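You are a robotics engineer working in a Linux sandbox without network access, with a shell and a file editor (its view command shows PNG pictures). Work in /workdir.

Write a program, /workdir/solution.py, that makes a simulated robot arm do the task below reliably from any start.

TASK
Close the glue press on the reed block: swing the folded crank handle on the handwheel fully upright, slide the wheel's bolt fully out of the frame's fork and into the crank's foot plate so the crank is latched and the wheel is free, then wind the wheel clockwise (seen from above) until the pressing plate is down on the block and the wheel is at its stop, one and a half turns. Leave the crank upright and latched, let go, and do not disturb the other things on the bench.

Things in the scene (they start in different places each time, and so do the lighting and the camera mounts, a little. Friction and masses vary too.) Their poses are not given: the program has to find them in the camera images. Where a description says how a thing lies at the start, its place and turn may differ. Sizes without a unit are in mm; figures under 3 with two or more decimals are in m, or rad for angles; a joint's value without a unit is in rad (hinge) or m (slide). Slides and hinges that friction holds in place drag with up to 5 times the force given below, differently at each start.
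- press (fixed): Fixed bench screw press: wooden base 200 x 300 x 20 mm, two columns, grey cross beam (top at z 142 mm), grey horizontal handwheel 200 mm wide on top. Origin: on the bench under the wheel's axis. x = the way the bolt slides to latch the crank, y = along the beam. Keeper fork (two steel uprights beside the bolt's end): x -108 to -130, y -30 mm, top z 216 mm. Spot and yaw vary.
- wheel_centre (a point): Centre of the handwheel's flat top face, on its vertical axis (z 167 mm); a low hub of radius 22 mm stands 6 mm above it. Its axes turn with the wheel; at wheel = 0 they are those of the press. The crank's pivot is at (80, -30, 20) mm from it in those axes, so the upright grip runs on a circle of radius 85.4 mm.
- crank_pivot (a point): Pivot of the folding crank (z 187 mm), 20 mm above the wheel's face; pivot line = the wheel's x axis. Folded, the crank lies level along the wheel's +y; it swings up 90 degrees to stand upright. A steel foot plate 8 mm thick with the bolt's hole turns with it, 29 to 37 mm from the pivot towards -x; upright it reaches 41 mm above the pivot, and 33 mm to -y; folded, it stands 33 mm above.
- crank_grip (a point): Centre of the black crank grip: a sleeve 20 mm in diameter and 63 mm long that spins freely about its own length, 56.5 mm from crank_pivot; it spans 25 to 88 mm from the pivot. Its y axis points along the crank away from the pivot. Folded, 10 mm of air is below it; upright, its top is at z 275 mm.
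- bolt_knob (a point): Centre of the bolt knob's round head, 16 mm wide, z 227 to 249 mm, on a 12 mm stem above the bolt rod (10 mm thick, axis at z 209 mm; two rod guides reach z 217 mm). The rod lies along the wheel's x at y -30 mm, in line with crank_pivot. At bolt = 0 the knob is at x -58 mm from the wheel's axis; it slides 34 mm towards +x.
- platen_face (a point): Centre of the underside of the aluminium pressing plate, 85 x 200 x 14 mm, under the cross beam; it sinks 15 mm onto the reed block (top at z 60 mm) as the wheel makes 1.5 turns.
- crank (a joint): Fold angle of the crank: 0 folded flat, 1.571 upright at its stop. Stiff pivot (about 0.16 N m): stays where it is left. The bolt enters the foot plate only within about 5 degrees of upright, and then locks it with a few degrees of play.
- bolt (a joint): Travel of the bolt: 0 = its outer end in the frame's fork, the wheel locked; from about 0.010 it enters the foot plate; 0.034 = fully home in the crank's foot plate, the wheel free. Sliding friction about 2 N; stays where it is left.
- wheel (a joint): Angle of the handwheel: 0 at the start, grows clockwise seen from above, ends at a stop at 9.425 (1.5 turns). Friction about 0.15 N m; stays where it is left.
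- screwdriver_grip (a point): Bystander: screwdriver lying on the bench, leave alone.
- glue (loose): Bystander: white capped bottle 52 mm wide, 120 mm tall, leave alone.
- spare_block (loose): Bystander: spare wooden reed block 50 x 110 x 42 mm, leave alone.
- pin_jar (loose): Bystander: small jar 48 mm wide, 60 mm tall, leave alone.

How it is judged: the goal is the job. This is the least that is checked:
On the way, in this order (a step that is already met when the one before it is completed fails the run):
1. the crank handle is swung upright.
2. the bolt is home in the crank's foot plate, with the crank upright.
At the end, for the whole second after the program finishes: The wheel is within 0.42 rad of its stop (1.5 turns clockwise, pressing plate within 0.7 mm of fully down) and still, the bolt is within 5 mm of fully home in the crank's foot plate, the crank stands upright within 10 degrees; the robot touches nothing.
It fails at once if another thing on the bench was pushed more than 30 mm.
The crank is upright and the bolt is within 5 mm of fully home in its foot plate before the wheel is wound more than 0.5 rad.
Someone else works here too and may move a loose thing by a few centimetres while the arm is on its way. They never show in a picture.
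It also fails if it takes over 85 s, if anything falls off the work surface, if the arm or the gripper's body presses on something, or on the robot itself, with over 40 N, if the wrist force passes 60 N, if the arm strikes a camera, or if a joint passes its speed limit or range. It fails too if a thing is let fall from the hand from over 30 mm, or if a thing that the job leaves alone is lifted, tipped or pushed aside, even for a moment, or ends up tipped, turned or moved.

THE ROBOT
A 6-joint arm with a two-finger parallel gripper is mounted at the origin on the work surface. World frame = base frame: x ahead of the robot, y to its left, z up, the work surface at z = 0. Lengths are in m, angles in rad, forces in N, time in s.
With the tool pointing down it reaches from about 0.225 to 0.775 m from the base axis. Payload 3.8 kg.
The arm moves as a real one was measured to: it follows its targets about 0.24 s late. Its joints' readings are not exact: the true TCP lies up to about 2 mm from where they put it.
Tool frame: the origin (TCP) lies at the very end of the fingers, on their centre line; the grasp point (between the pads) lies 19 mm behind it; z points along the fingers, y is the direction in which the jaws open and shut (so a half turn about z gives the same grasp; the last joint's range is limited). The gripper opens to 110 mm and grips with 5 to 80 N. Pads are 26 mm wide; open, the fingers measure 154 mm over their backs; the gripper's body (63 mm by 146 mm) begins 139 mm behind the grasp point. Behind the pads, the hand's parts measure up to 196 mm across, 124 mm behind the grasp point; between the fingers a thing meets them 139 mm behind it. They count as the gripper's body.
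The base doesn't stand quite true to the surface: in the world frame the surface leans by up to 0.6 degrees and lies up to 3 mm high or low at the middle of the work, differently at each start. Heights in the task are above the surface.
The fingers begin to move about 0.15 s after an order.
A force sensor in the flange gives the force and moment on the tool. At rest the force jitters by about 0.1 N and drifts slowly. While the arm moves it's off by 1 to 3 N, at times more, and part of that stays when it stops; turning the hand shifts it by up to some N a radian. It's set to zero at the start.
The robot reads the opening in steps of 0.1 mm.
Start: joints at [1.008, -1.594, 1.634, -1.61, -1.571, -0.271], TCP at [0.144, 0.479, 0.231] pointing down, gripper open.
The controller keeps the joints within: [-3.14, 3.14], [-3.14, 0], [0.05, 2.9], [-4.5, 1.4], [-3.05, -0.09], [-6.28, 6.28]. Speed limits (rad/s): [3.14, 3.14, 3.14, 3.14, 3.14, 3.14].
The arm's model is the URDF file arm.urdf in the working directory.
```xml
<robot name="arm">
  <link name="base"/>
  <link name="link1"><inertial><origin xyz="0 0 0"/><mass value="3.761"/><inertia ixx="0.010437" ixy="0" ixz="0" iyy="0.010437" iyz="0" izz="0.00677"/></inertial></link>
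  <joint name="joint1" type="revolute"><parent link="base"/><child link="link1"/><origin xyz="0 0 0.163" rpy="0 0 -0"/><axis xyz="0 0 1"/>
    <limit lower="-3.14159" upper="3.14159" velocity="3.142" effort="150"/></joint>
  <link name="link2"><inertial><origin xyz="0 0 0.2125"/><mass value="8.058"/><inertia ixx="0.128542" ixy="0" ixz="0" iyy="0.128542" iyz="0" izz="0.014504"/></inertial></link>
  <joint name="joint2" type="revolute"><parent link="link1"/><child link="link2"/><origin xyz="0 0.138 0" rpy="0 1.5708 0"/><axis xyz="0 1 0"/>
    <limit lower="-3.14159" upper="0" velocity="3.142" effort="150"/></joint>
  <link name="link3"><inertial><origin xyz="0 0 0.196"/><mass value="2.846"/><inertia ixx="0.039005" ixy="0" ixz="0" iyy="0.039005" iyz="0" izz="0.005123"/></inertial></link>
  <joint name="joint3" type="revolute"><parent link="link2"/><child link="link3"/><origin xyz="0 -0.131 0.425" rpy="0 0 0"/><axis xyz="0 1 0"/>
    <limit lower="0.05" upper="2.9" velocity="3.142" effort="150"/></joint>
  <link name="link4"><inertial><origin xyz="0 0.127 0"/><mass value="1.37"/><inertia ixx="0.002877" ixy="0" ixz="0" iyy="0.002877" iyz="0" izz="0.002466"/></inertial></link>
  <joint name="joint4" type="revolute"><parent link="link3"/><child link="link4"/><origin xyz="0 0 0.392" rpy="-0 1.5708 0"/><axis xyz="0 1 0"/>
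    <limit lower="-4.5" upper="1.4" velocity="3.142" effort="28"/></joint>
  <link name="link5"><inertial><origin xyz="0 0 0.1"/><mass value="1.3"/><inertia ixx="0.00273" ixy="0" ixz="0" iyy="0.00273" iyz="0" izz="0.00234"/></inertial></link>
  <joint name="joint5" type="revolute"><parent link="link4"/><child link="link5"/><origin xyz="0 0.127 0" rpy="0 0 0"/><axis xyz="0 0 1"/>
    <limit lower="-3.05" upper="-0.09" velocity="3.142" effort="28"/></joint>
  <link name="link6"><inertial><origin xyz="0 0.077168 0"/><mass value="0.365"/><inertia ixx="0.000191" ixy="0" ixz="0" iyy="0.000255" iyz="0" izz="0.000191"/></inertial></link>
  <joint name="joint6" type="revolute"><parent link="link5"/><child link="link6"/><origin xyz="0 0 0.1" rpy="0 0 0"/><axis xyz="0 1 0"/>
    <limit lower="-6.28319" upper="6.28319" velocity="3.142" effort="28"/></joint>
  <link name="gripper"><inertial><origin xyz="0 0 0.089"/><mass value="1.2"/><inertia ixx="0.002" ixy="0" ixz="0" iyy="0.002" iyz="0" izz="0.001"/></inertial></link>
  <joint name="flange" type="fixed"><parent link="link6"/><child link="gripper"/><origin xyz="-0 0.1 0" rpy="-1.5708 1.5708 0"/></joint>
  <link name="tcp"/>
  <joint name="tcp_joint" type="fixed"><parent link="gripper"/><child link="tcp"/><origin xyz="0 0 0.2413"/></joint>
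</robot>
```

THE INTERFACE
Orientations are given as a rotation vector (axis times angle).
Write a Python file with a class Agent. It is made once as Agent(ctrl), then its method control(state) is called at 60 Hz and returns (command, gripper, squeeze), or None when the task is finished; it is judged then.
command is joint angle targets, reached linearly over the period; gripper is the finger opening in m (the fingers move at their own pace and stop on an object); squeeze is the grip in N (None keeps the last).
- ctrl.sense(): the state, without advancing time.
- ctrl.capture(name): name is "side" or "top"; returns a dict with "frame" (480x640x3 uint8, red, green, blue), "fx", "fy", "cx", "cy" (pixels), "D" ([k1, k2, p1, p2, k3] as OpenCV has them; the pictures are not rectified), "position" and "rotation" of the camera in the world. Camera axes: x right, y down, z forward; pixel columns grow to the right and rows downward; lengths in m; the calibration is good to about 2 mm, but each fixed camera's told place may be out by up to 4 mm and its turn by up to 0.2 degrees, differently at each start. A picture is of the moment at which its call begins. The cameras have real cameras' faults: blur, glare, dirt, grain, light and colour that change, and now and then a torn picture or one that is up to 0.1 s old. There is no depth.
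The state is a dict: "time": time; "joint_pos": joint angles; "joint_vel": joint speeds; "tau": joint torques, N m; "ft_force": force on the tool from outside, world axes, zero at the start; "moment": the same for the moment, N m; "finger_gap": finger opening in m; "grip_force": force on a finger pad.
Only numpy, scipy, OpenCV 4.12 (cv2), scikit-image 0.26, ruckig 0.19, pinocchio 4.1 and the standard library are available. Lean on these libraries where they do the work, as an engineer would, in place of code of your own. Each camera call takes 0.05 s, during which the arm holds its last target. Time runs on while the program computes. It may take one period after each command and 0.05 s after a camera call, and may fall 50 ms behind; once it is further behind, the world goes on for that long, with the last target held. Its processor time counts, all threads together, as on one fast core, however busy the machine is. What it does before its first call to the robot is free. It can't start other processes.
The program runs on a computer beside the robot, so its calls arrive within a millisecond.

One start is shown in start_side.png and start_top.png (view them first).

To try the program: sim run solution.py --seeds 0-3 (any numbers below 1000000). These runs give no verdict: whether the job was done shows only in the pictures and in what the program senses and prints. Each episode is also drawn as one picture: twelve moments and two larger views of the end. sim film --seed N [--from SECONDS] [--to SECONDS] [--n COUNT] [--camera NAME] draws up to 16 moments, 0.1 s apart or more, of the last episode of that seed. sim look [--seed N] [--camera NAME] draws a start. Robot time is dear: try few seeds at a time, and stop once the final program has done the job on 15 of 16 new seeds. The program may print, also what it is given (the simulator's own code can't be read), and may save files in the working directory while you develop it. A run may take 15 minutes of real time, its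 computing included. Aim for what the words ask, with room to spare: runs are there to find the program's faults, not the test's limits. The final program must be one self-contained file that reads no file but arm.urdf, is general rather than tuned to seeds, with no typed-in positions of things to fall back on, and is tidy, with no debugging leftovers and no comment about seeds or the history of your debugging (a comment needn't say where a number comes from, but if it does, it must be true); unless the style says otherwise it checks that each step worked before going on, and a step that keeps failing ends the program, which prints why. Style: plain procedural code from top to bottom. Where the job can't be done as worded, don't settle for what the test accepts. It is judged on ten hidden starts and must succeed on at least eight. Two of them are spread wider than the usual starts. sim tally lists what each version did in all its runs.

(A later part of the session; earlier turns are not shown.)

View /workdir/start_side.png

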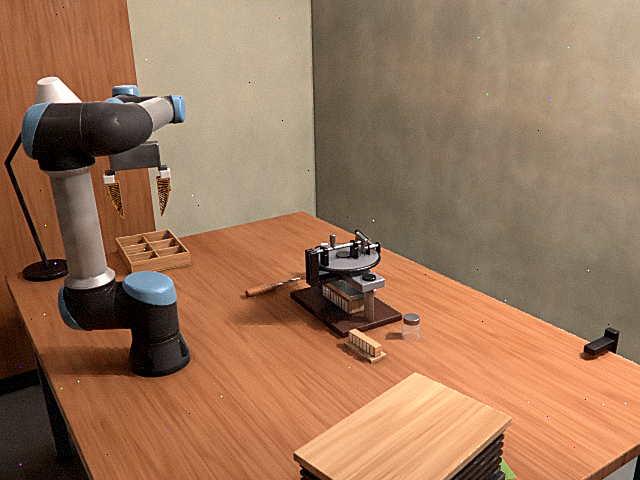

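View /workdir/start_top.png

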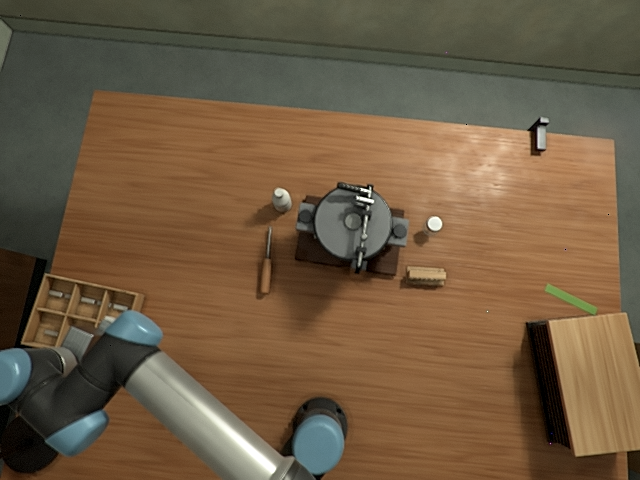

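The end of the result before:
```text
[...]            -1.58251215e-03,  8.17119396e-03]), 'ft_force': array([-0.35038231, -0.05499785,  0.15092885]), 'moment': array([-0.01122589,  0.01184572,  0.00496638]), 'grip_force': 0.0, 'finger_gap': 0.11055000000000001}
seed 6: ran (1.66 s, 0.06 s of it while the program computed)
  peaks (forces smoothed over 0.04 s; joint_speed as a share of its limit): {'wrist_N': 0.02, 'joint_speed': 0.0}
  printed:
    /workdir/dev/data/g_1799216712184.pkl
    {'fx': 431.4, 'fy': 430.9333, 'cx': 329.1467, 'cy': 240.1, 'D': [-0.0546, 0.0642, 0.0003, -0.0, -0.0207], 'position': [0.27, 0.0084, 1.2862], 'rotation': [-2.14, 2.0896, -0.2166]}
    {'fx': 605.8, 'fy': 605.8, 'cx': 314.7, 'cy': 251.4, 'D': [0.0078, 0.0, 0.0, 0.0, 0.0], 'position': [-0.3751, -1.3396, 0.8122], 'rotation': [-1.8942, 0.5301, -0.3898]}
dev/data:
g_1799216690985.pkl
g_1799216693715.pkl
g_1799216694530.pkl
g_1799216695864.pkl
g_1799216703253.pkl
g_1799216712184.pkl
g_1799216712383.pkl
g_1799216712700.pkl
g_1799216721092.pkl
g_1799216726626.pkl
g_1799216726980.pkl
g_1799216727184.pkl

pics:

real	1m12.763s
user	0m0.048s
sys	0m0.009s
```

```bash
cd /workdir; cat > dev/mont.py <<'E'
import pickle,glob,cv2,numpy as np
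fs=sorted(glob.glob('dev/data/g_*.pkl'))
D=[pickle.load(open(f,'rb')) for f in fs]
for n,(y0,y1,x0,x1) in dict(top=(110,350,200,500),side=(170,410,220,520)).items():
    t=[cv2.resize(d[n][0]['frame'][y0:y1,x0:x1,::-1],None,fx=1.6,fy=1.6,interpolation=cv2.INTER_CUBIC) for d in D]
    cv2.imwrite(f'/tmp/m_{n}.png',cv2.vconcat([cv2.hconcat(t[i:i+4]) for i in range(0,12,4)]))
E
python dev/mont.py
```

View /tmp/m_top.png

View /tmp/m_side.png

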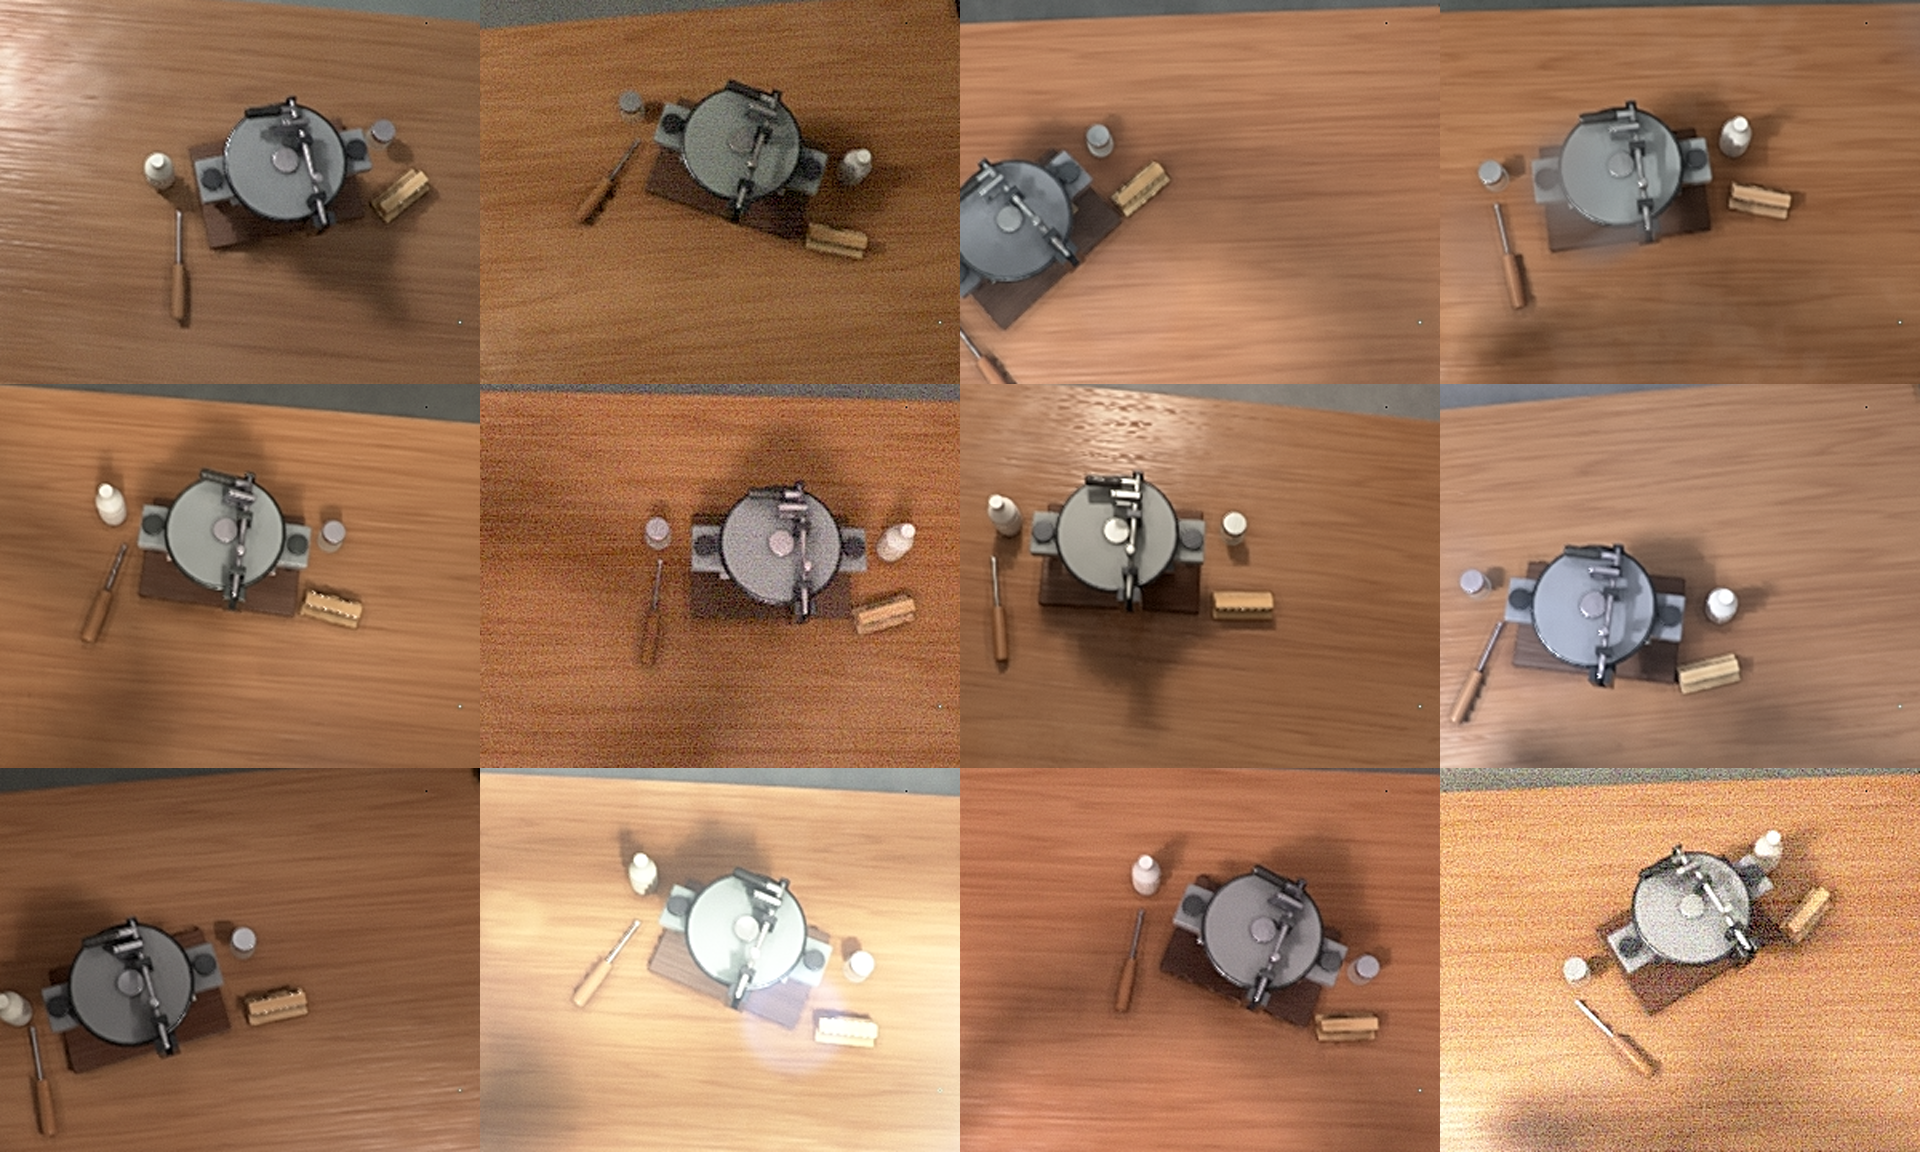

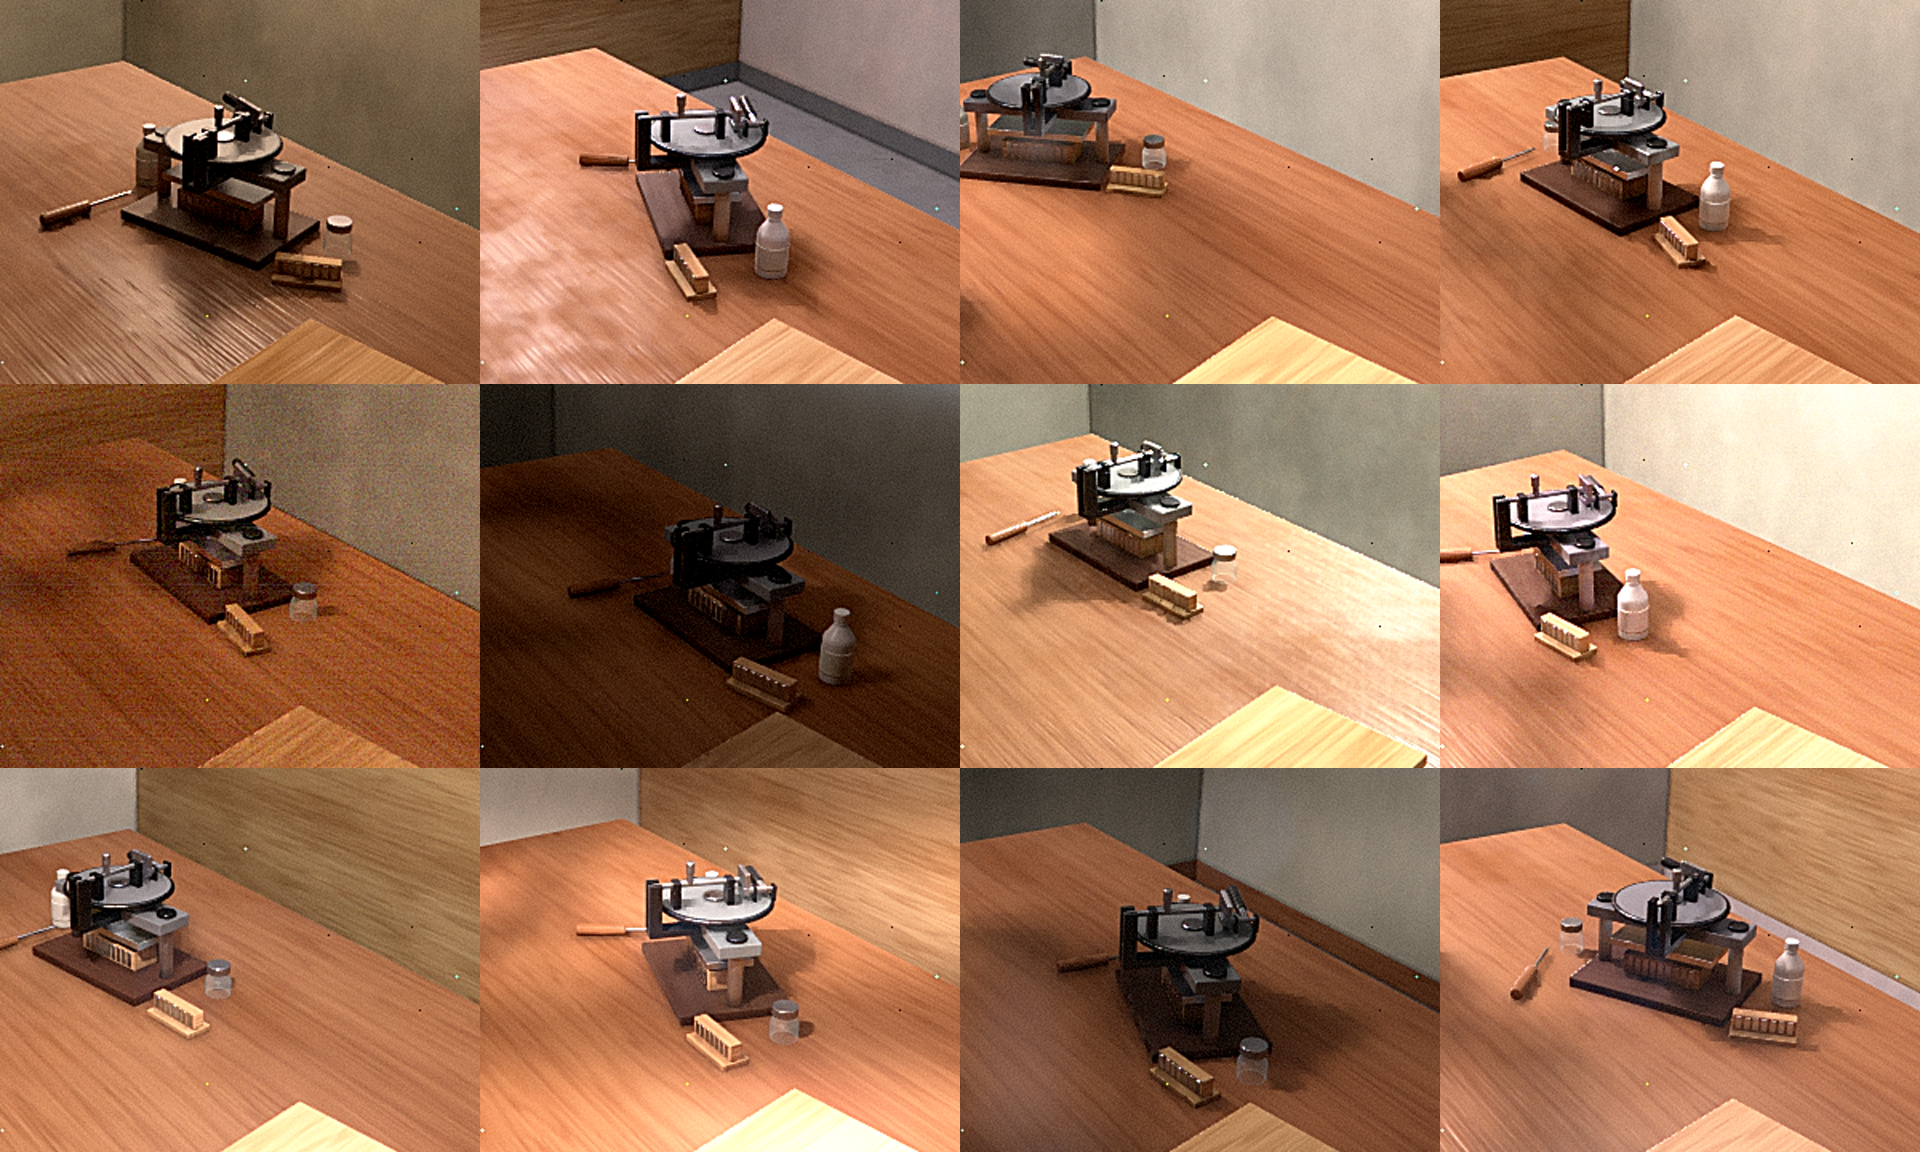

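```bash
cd /workdir; cat > dev/rect.py <<'E'
import pickle,glob,cv2,numpy as np
from scipy.spatial.transform import Rotation as Rot
from scipy.ndimage import map_coordinates
fs=sorted(glob.glob('dev/data/g_*.pkl'))
D=[pickle.load(open(f,'rb')) for f in fs]
def project(c,P):
    R=Rot.from_rotvec(c['rotation']).as_matrix()
    p=(P-c['position'])@R
    x,y=p[...,0]/p[...,2],p[...,1]/p[...,2]
    k1,k2,p1,p2,k3=c['D'];r=x*x+y*y;g=1+r*(k1+r*(k2+r*k3))
    return np.stack([c['fx']*(x*g+2*p1*x*y+p2*(r+2*x*x))+c['cx'],c['fy']*(y*g+p1*(r+2*y*y)+2*p2*x*y)+c['cy']],-1)
def samp(c,im,P):
    uv=project(c,P).astype('f4');return cv2.remap(im,uv[...,0],uv[...,1],cv2.INTER_CUBIC)
if __name__=='__main__':
  out=[];poses=[]
  for d in D:
    c=d['top'][0];im=np.median([k['frame'] for k in d['top']],0).astype('f4')
    X,Y=np.meshgrid(np.arange(.1,.9,.002),np.arange(-.6,.6,.002),indexing='ij')
    r=samp(c,im,np.stack([X,Y,X*0+.167],-1))
    g=np.log(cv2.GaussianBlur(r[...,2],(0,0),.8).clip(0)+15)
    u=np.hypot(*np.meshgrid(np.arange(-55,56),np.arange(-55,56)))*2
    a=((u>84)&(u<91)).astype('f4');b=((u>95)&(u<101)).astype('f4')
    s=cv2.filter2D(g,-1,a/a.sum()-b/b.sum())
    i=np.unravel_index(s.argmax(),s.shape);x,y=X[i],Y[i]
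    best=[]
    for yaw in np.radians(np.arange(-90,90,.5)):
        R=Rot.from_euler('z',yaw).as_matrix()
        def v(yy): 
            P=np.array([[xx,sg*k,.142] for k in np.arange(.115,.145,.003) for sg in(-1,1) for xx in (yy,-yy)])@R.T+[x,y,0]
            t=samp(c,im,P[None])[0];return np.mean(np.log(t[:,2].clip(1)/t[:,0].clip(1)))
        best.append((v(.026)+v(.03)-v(.038)-v(.042),yaw))
    yaw=max(best)[1]
    print(round(x,3),round(y,3),np.degrees(yaw).round(1),s.max());poses.append((x,y,yaw))
    R=Rot.from_euler('z',yaw).as_matrix()
    U,V=np.meshgrid(np.arange(.18,-.18,-.0008),np.arange(.18,-.18,-.0008),indexing='ij')
    out.append(samp(c,im,np.stack([U,V,U*0+.167],-1)@R.T+[x,y,0]).clip(0,255).astype('u1')[...,::-1])
  pickle.dump(poses,open('dev/poses.pkl','wb'))
  cv2.imwrite('/tmp/z.png',cv2.vconcat([cv2.hconcat(out[i:i+4]) for i in range(0,12,4)]))
E
python dev/rect.py
```

View /tmp/z.png

```text
0.558 -0.088 16.0 0.54635984
0.6 -0.08 -25.5 0.443108
0.492 0.282 41.5 0.3149564
0.57 0.044 8.5 0.40863517
0.596 0.008 -3.5 0.42535058
0.59 -0.152 -0.5 0.47894427
0.574 0.126 5.5 0.6178805
0.472 0.098 -12.5 0.41288304
0.494 0.14 9.0 0.53063804
0.582 -0.056 -18.5 0.23226205
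0.548 -0.148 -21.0 0.46608463
0.62 -0.07 28.5 0.40269008
```

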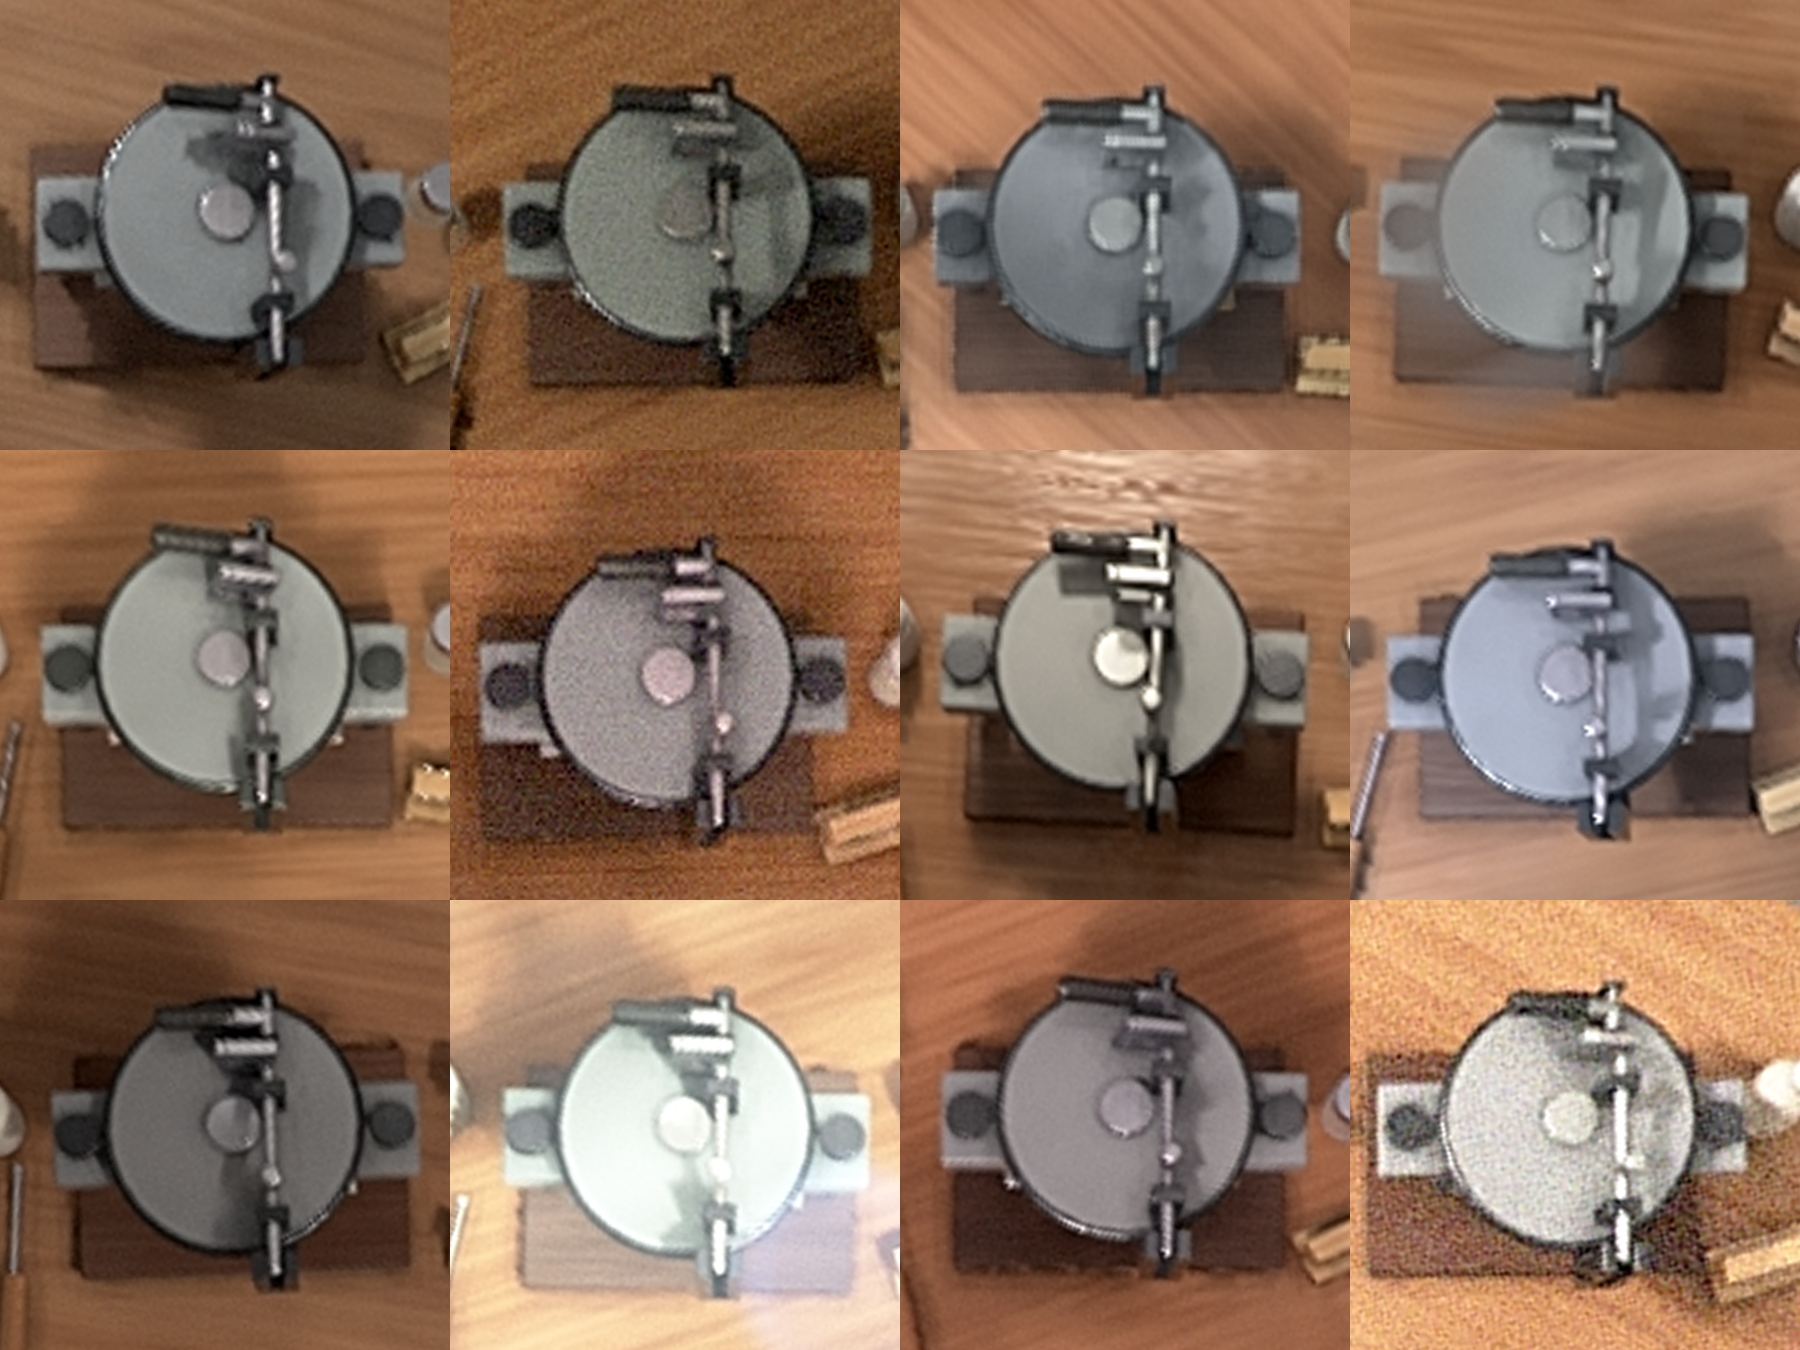

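```bash
cd /workdir; cat > dev/avg.py <<'E'
import sys;sys.path.insert(0,'dev')
from rect import *
from scipy.optimize import minimize
poses=pickle.load(open('dev/poses.pkl','rb'))
ims=[np.mean([k['frame'] for k in d['top']],0).astype('f4') for d in D]
def W(p,P): return P@Rot.from_euler('z',p[2]).as_matrix().T+[p[0],p[1],0]
a=np.linspace(0,2*np.pi,120,endpoint=False);n=np.c_[np.cos(a),np.sin(a),0*a]
new=[]
for d,im,p in zip(D,ims,poses):
    g=np.log(cv2.GaussianBlur(im.mean(2),(0,0),.7)+15);c=d['top'][0]
    def S(P):
        uv=project(c,P);return map_coordinates(g,[uv[:,1],uv[:,0]],order=1)
    def f(v):
        q=(v[0]/1e3,v[1]/1e3,0);r=v[2]/1e3
        return -np.mean(np.tanh(3*(S(W(q,n*(r-.003)+[0,0,.167]))-S(W(q,n*(r+.003)+[0,0,.167])))))
    x0=np.array([p[0]*1e3,p[1]*1e3,96]);v=minimize(f,x0,method='Nelder-Mead',options=dict(initial_simplex=np.r_[[x0],x0+3*np.eye(3)])).x
    def h(yaw):
        q=(v[0]/1e3,v[1]/1e3,yaw);s=0
        for sg in(-1,1):
            s+=np.mean(np.tanh(3*(S(W(q,n*.022+[0,sg*.128,.147]))-S(W(q,n*.015+[0,sg*.128,.147])))))
        return s
    ys=p[2]+np.radians(np.arange(-6,6,.1));yaw=ys[np.argmax([h(y) for y in ys])]
    print(v.round(1),np.degrees([yaw,p[2]]).round(1));new.append((v[0]/1e3,v[1]/1e3,yaw))
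pickle.dump(new,open('dev/poses2.pkl','wb'))
out=[]
U,V=np.meshgrid(np.arange(.17,-.17,-.0004),np.arange(.17,-.17,-.0004),indexing='ij')
for z in(.02,.142,.167,.205):
    o=np.mean([samp(d['top'][0],im,W(p,np.stack([U,V,U*0+z],-1))) for d,im,p in zip(D,ims,new)],0).clip(0,255).astype('u1')[...,::-1].copy()
    o=(255*(o/255)**.8).astype('u1')
    for k in range(-150,151,50):
        t=int((170-k)/.4);o[t,::4]=(0,255,0);o[::4,t]=(0,255,0)
    out.append(o)
cv2.imwrite('/tmp/z.png',cv2.vconcat([cv2.hconcat(out[:2]),cv2.hconcat(out[2:])]))
E
python dev/avg.py
```

View /tmp/z.png

```text
[565.6 -88.1  98. ] [17.1 16. ]
[602.4 -77.1  89.9] [-26.4 -25.5]
[485.2 286.3  98.4] [41.1 41.5]
[567.4  52.8  98.8] [6.4 8.5]
[596.6  10.3  92.3] [ 0.6 -3.5]
[ 588.4 -145.9   97.6] [ 0.7 -0.5]
[573.9 126.3  94. ] [2.4 5.5]
[471.  105.4  98.6] [-12.5 -12.5]
[494.5 133.7  97.8] [11.1  9. ]
[577.2 -62.   98.7] [-19.4 -18.5]
[ 549.5 -146.3   92.2] [-26.3 -21. ]
[621.1 -65.4  97.4] [29.1 28.5]
```

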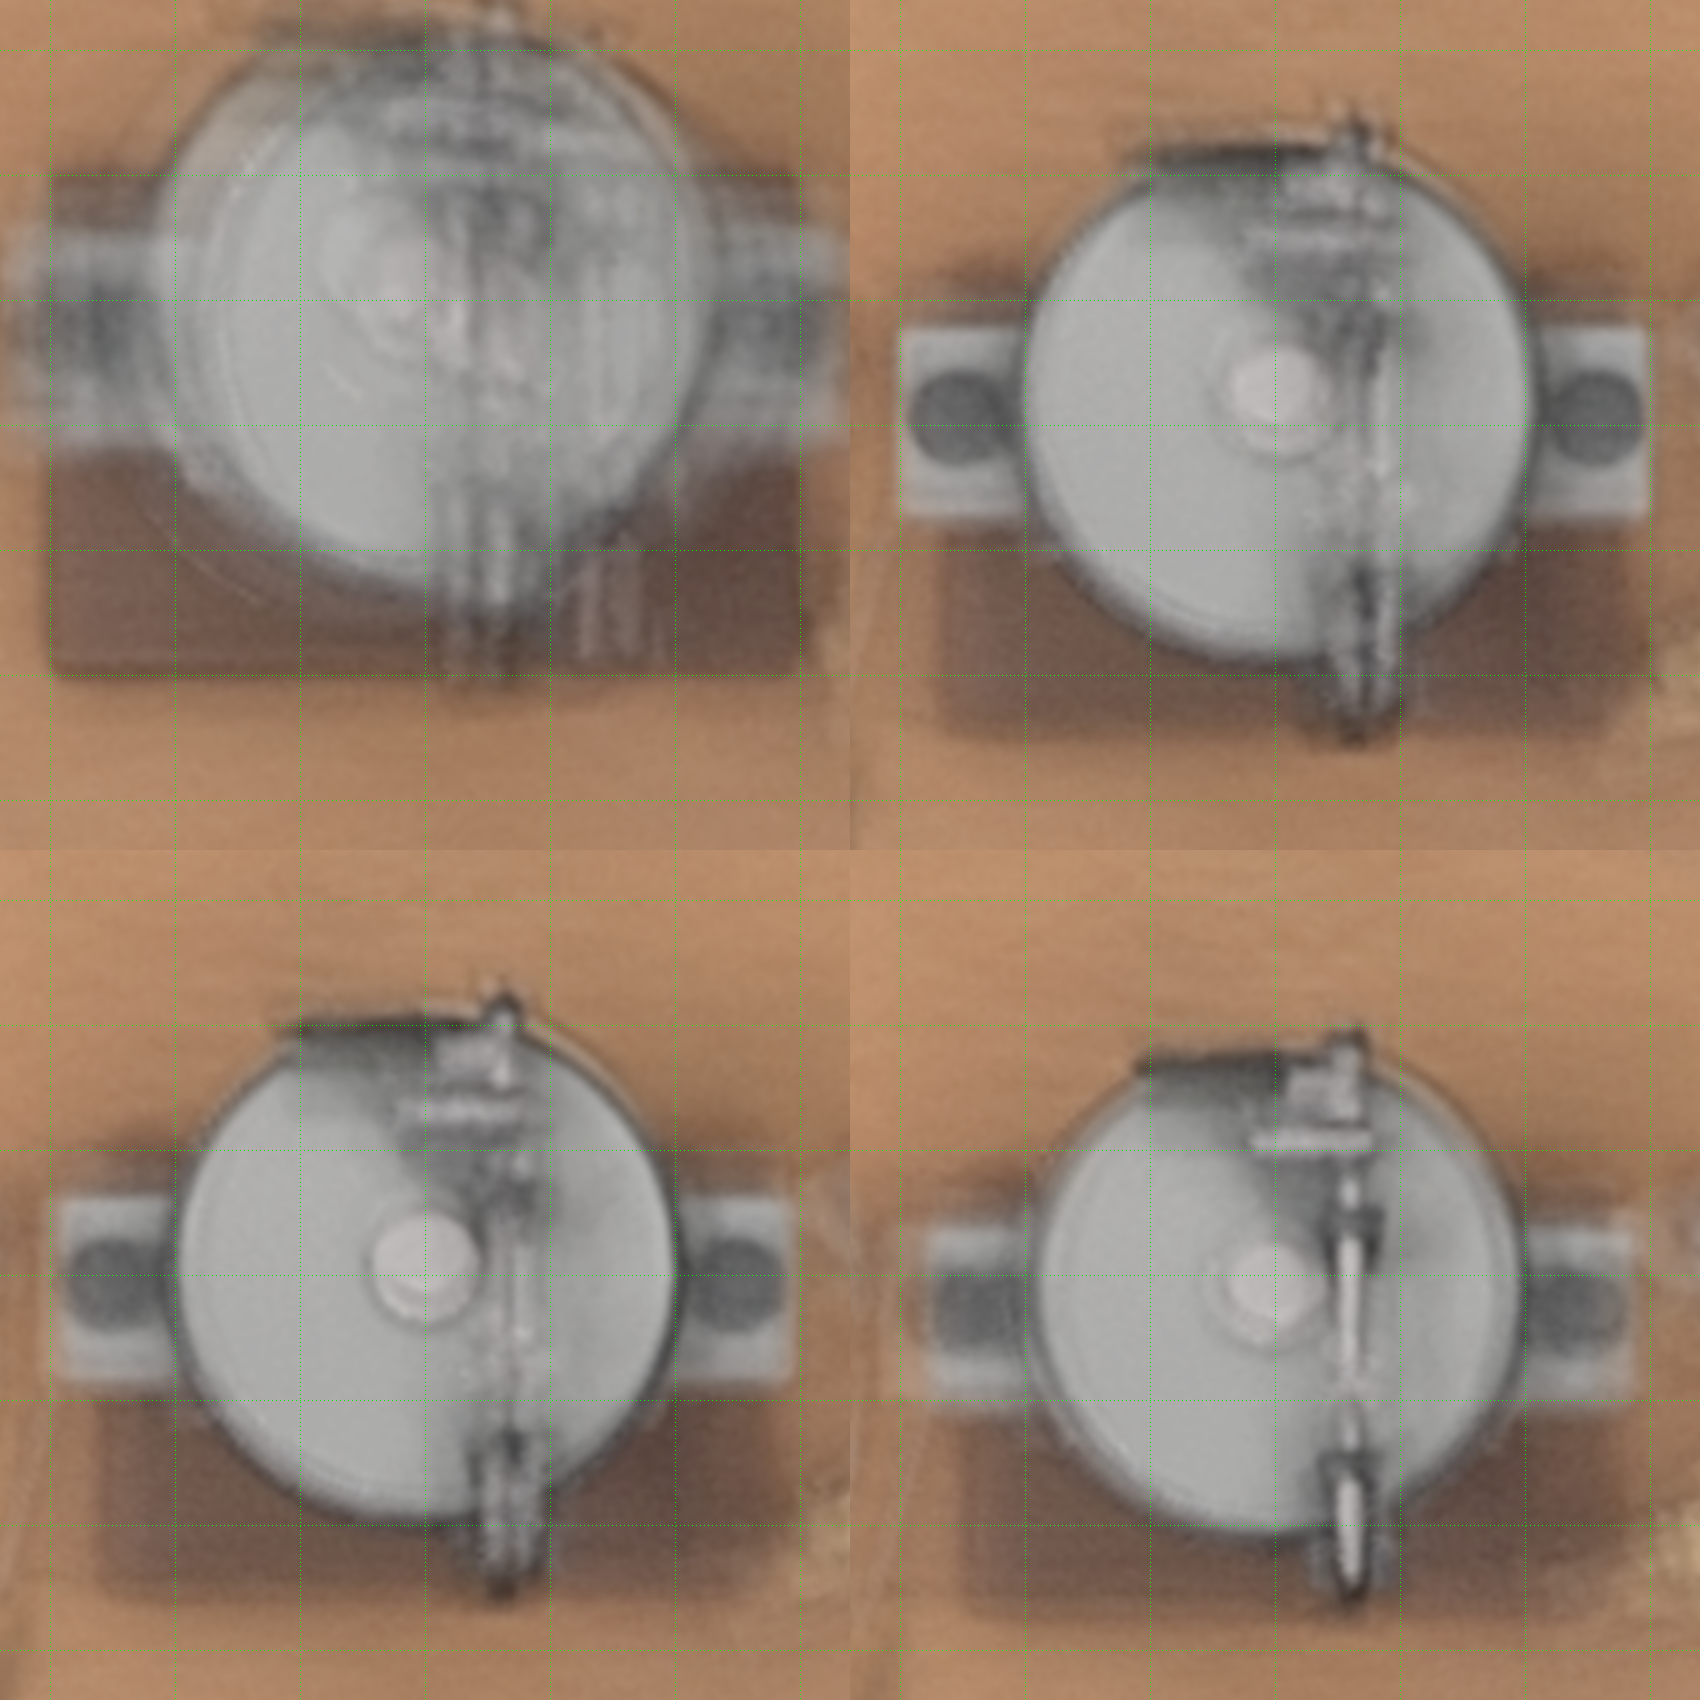

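```bash
cd /workdir; cat > dev/vis.py <<'E'
import cv2
import numpy as np
from scipy.ndimage import map_coordinates
from scipy.optimize import minimize
from scipy.spatial.transform import Rotation

MM = 0.001
FACE_Z = 0.167
#BEGIN
def project(shot, points):
    """Pixel (column, row) of each world point."""
    to_camera = Rotation.from_rotvec(shot["rotation"]).as_matrix()
    x, y, z = np.moveaxis((points - shot["position"]) @ to_camera, -1, 0)
    x, y = x / z, y / z
    k1, k2, p1, p2, k3 = shot["D"]
    r2 = x * x + y * y
    radial = 1 + r2 * (k1 + r2 * (k2 + r2 * k3))
    return (shot["fx"] * (x * radial + 2 * p1 * x * y + p2 * (r2 + 2 * x * x)) + shot["cx"],
            shot["fy"] * (y * radial + 2 * p2 * x * y + p1 * (r2 + 2 * y * y)) + shot["cy"])


def sample(shot, image, points):
    column, row = project(shot, points)
    return map_coordinates(image, [row, column], order=1, mode="nearest")


def press_edges():
    """The edges that the top camera sees on the press, in the press's frame.

    Each is (channel, weight, points, unit steps towards the channel's higher side).
    Sizes that the task does not give were measured in top-camera pictures.
    """
    edges = []

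    def arc(channel, weight, centre, radius, degrees, sign):
        angle = np.radians(degrees)
        out = np.c_[np.cos(angle), np.sin(angle), 0 * angle]
        edges.append((channel, weight, (centre + radius * out) * MM, sign * out))

    def line(channel, weight, start, end, step):
        points = np.linspace(start, end, 16) * MM
        edges.append((channel, weight, points, np.tile(step, (16, 1))))

    arc("light", 6, (0, 0, 167), 98.5, np.r_[45:182:3, 216:322:3], -1)     # wheel face in its rim
    for side in (-1, 1):
        arc("light", 1.5, (0, 128 * side, 147), 19, np.r_[0:360:12], 1)    # column cap
        line("grey", 0.5, (-30, 150 * side, 142), (30, 150 * side, 142), (0, -side, 0))   # beam end
        line("grey", 0.5, (35, 112 * side, 142), (35, 146 * side, 142), (-1, 0, 0))       # beam side
        line("light", 0.7, (-100, 60 * side, 10), (-100, 145 * side, 10), (-1, 0, 0))     # base
        line("light", 0.3, (-95, 150 * side, 20), (-20, 150 * side, 20), (0, side, 0))
        line("light", 0.4, (-115, -30 + 4 * side, 211), (-70, -30 + 4 * side, 211), (0, -side, 0))  # rod
    line("light", 0.7, (70, 0, 187), (70, 52, 187), (-1, 0, 0))            # folded grip
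    return edges


def edge_score(shot, images, edges, poses, reach):
    """How well each pose (x, y, yaw) explains the picture: 1 if every edge is there."""
    poses = np.atleast_2d(poses)
    turn = Rotation.from_rotvec(np.outer(poses[:, 2], (0, 0, 1))).as_matrix().transpose(0, 2, 1)
    shift = (poses * (1, 1, 0))[:, None]
    total = 0
    for channel, weight, points, step in edges:
        pairs = np.r_[points + reach * step, points - reach * step] @ turn + shift
        high, low = np.split(sample(shot, images[channel], pairs), 2, axis=1)
        total = total + weight * np.tanh(2.5 * (high - low)).mean(axis=1)
    return total / sum(edge[1] for edge in edges)


def wheel_candidates(shot, light, count=4):
    """The places within the arm's reach that look most like a light disc in a dark rim."""
    cell = 2.5 * MM
    x, y = np.meshgrid(np.arange(0.1, 0.9, cell), np.arange(-0.7, 0.7, cell), indexing="ij")
    plan = sample(shot, light, np.dstack([x, y, np.full_like(x, FACE_Z)]))
    angle = np.linspace(0, 2 * np.pi, 36, endpoint=False)
    votes = np.zeros_like(plan)
    for out in np.c_[np.cos(angle), np.sin(angle)]:
        inner, outer = (np.roll(plan, -np.round(out * r / cell).astype(int), (0, 1))
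                        for r in (0.094, 0.102))
        votes += np.tanh(4 * (inner - outer))
    found = []
    for _ in range(count):
        best = np.unravel_index(votes.argmax(), votes.shape)
        found.append((x[best], y[best]))
        votes[np.hypot(x - x[best], y - y[best]) < 0.015] = -np.inf
    return found


def fit_press(shots):
    """The press's (x, y, yaw) and the score of that fit, from a few top pictures."""
    shot = shots[0]
    frame = np.median([s["frame"] for s in shots], axis=0).astype(np.float32)
    frame = cv2.GaussianBlur(frame, (0, 0), 0.7) + 10
    images = {"light": np.log(frame.mean(axis=2)), "grey": np.log(frame[..., 2] / frame[..., 0])}
    edges = press_edges()
    poses = np.array([(x, y, yaw) for x, y in wheel_candidates(shot, images["light"])
                      for yaw in np.radians(np.arange(-180, 180, 2))])
    pose = poses[edge_score(shot, images, edges, poses, 4 * MM).argmax()]
    fit = minimize(lambda p: -edge_score(shot, images, edges, p, 2.5 * MM)[0], pose,
                   method="Nelder-Mead",
                   options={"initial_simplex": np.r_[[pose], pose + np.diag([0.003, 0.003, 0.03])],
                            "xatol": 1e-4, "fatol": 1e-4})
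    return fit.x, -fit.fun
#END
E
cat > dev/tv.py <<'E'
import sys,time;sys.path.insert(0,'dev')
import vis,pickle,glob,numpy as np,cv2
from rect import samp,Rot
out=[]
for f in sorted(glob.glob('dev/data/g_*.pkl')):
    d=pickle.load(open(f,'rb'));t=time.process_time()
    p,s=vis.fit_press(d['top']);t=time.process_time()-t
    singles=np.array([vis.fit_press([k])[0]-p for k in d['top']])
    print((p*[1e3,1e3,57.3]).round(1),round(s,3),round(t,2),(abs(singles).max(0)*[1e3,1e3,57.3]).round(2))
    c=d['top'][0];R=Rot.from_euler('z',p[2]).as_matrix()
    u,v=vis.project(c,np.array([p[0],p[1],.167]));u=int(u)-75;v=int(v)-70
    im=cv2.resize(c['frame'][v:v+150,u:u+150,::-1],None,fx=3,fy=3,interpolation=cv2.INTER_CUBIC)
    for e in vis.press_edges():
        for a,b in zip(*vis.project(c,e[2]@R.T+[p[0],p[1],0])): im[int((b-v+.5)*3),int((a-u+.5)*3)]=(0,255,0)
    out.append(im)
cv2.imwrite('/tmp/z.png',cv2.vconcat([cv2.hconcat(out[i:i+4]) for i in range(0,12,4)]))
E
python dev/tv.py
```

View /tmp/z.png

```text
[565.9 -86.3  17.3] 0.597 0.51 [0.06 0.07 0.05]
[603.2 -92.2 -24.7] 0.699 0.34 [0.09 0.19 0.16]
[486.9 286.6  41. ] 0.536 0.29 [0.05 0.02 0.01]
[568.9  52.9   6.5] 0.524 0.3 [0.1  0.06 0.06]
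[607.8   8.3  -3.5] 0.663 0.26 [0.01 0.03 0.01]
[ 589.3 -145.4    0.7] 0.687 0.28 [0.32 0.2  0.41]
[584.8 129.5   2.5] 0.635 0.25 [0.01 0.01 0.  ]
[472.9 104.7 -12.2] 0.599 0.27 [0.02 0.03 0.02]
[495.5 134.4  11. ] 0.669 0.28 [0.03 0.03 0.03]
[577.8 -62.  -19.6] 0.448 0.25 [0.13 0.02 0.06]
[ 561.3 -154.3  -21.6] 0.581 0.33 [0.13 0.04 0.05]
[621.4 -64.2  29.2] 0.61 0.3 [0.28 0.49 0.25]
```

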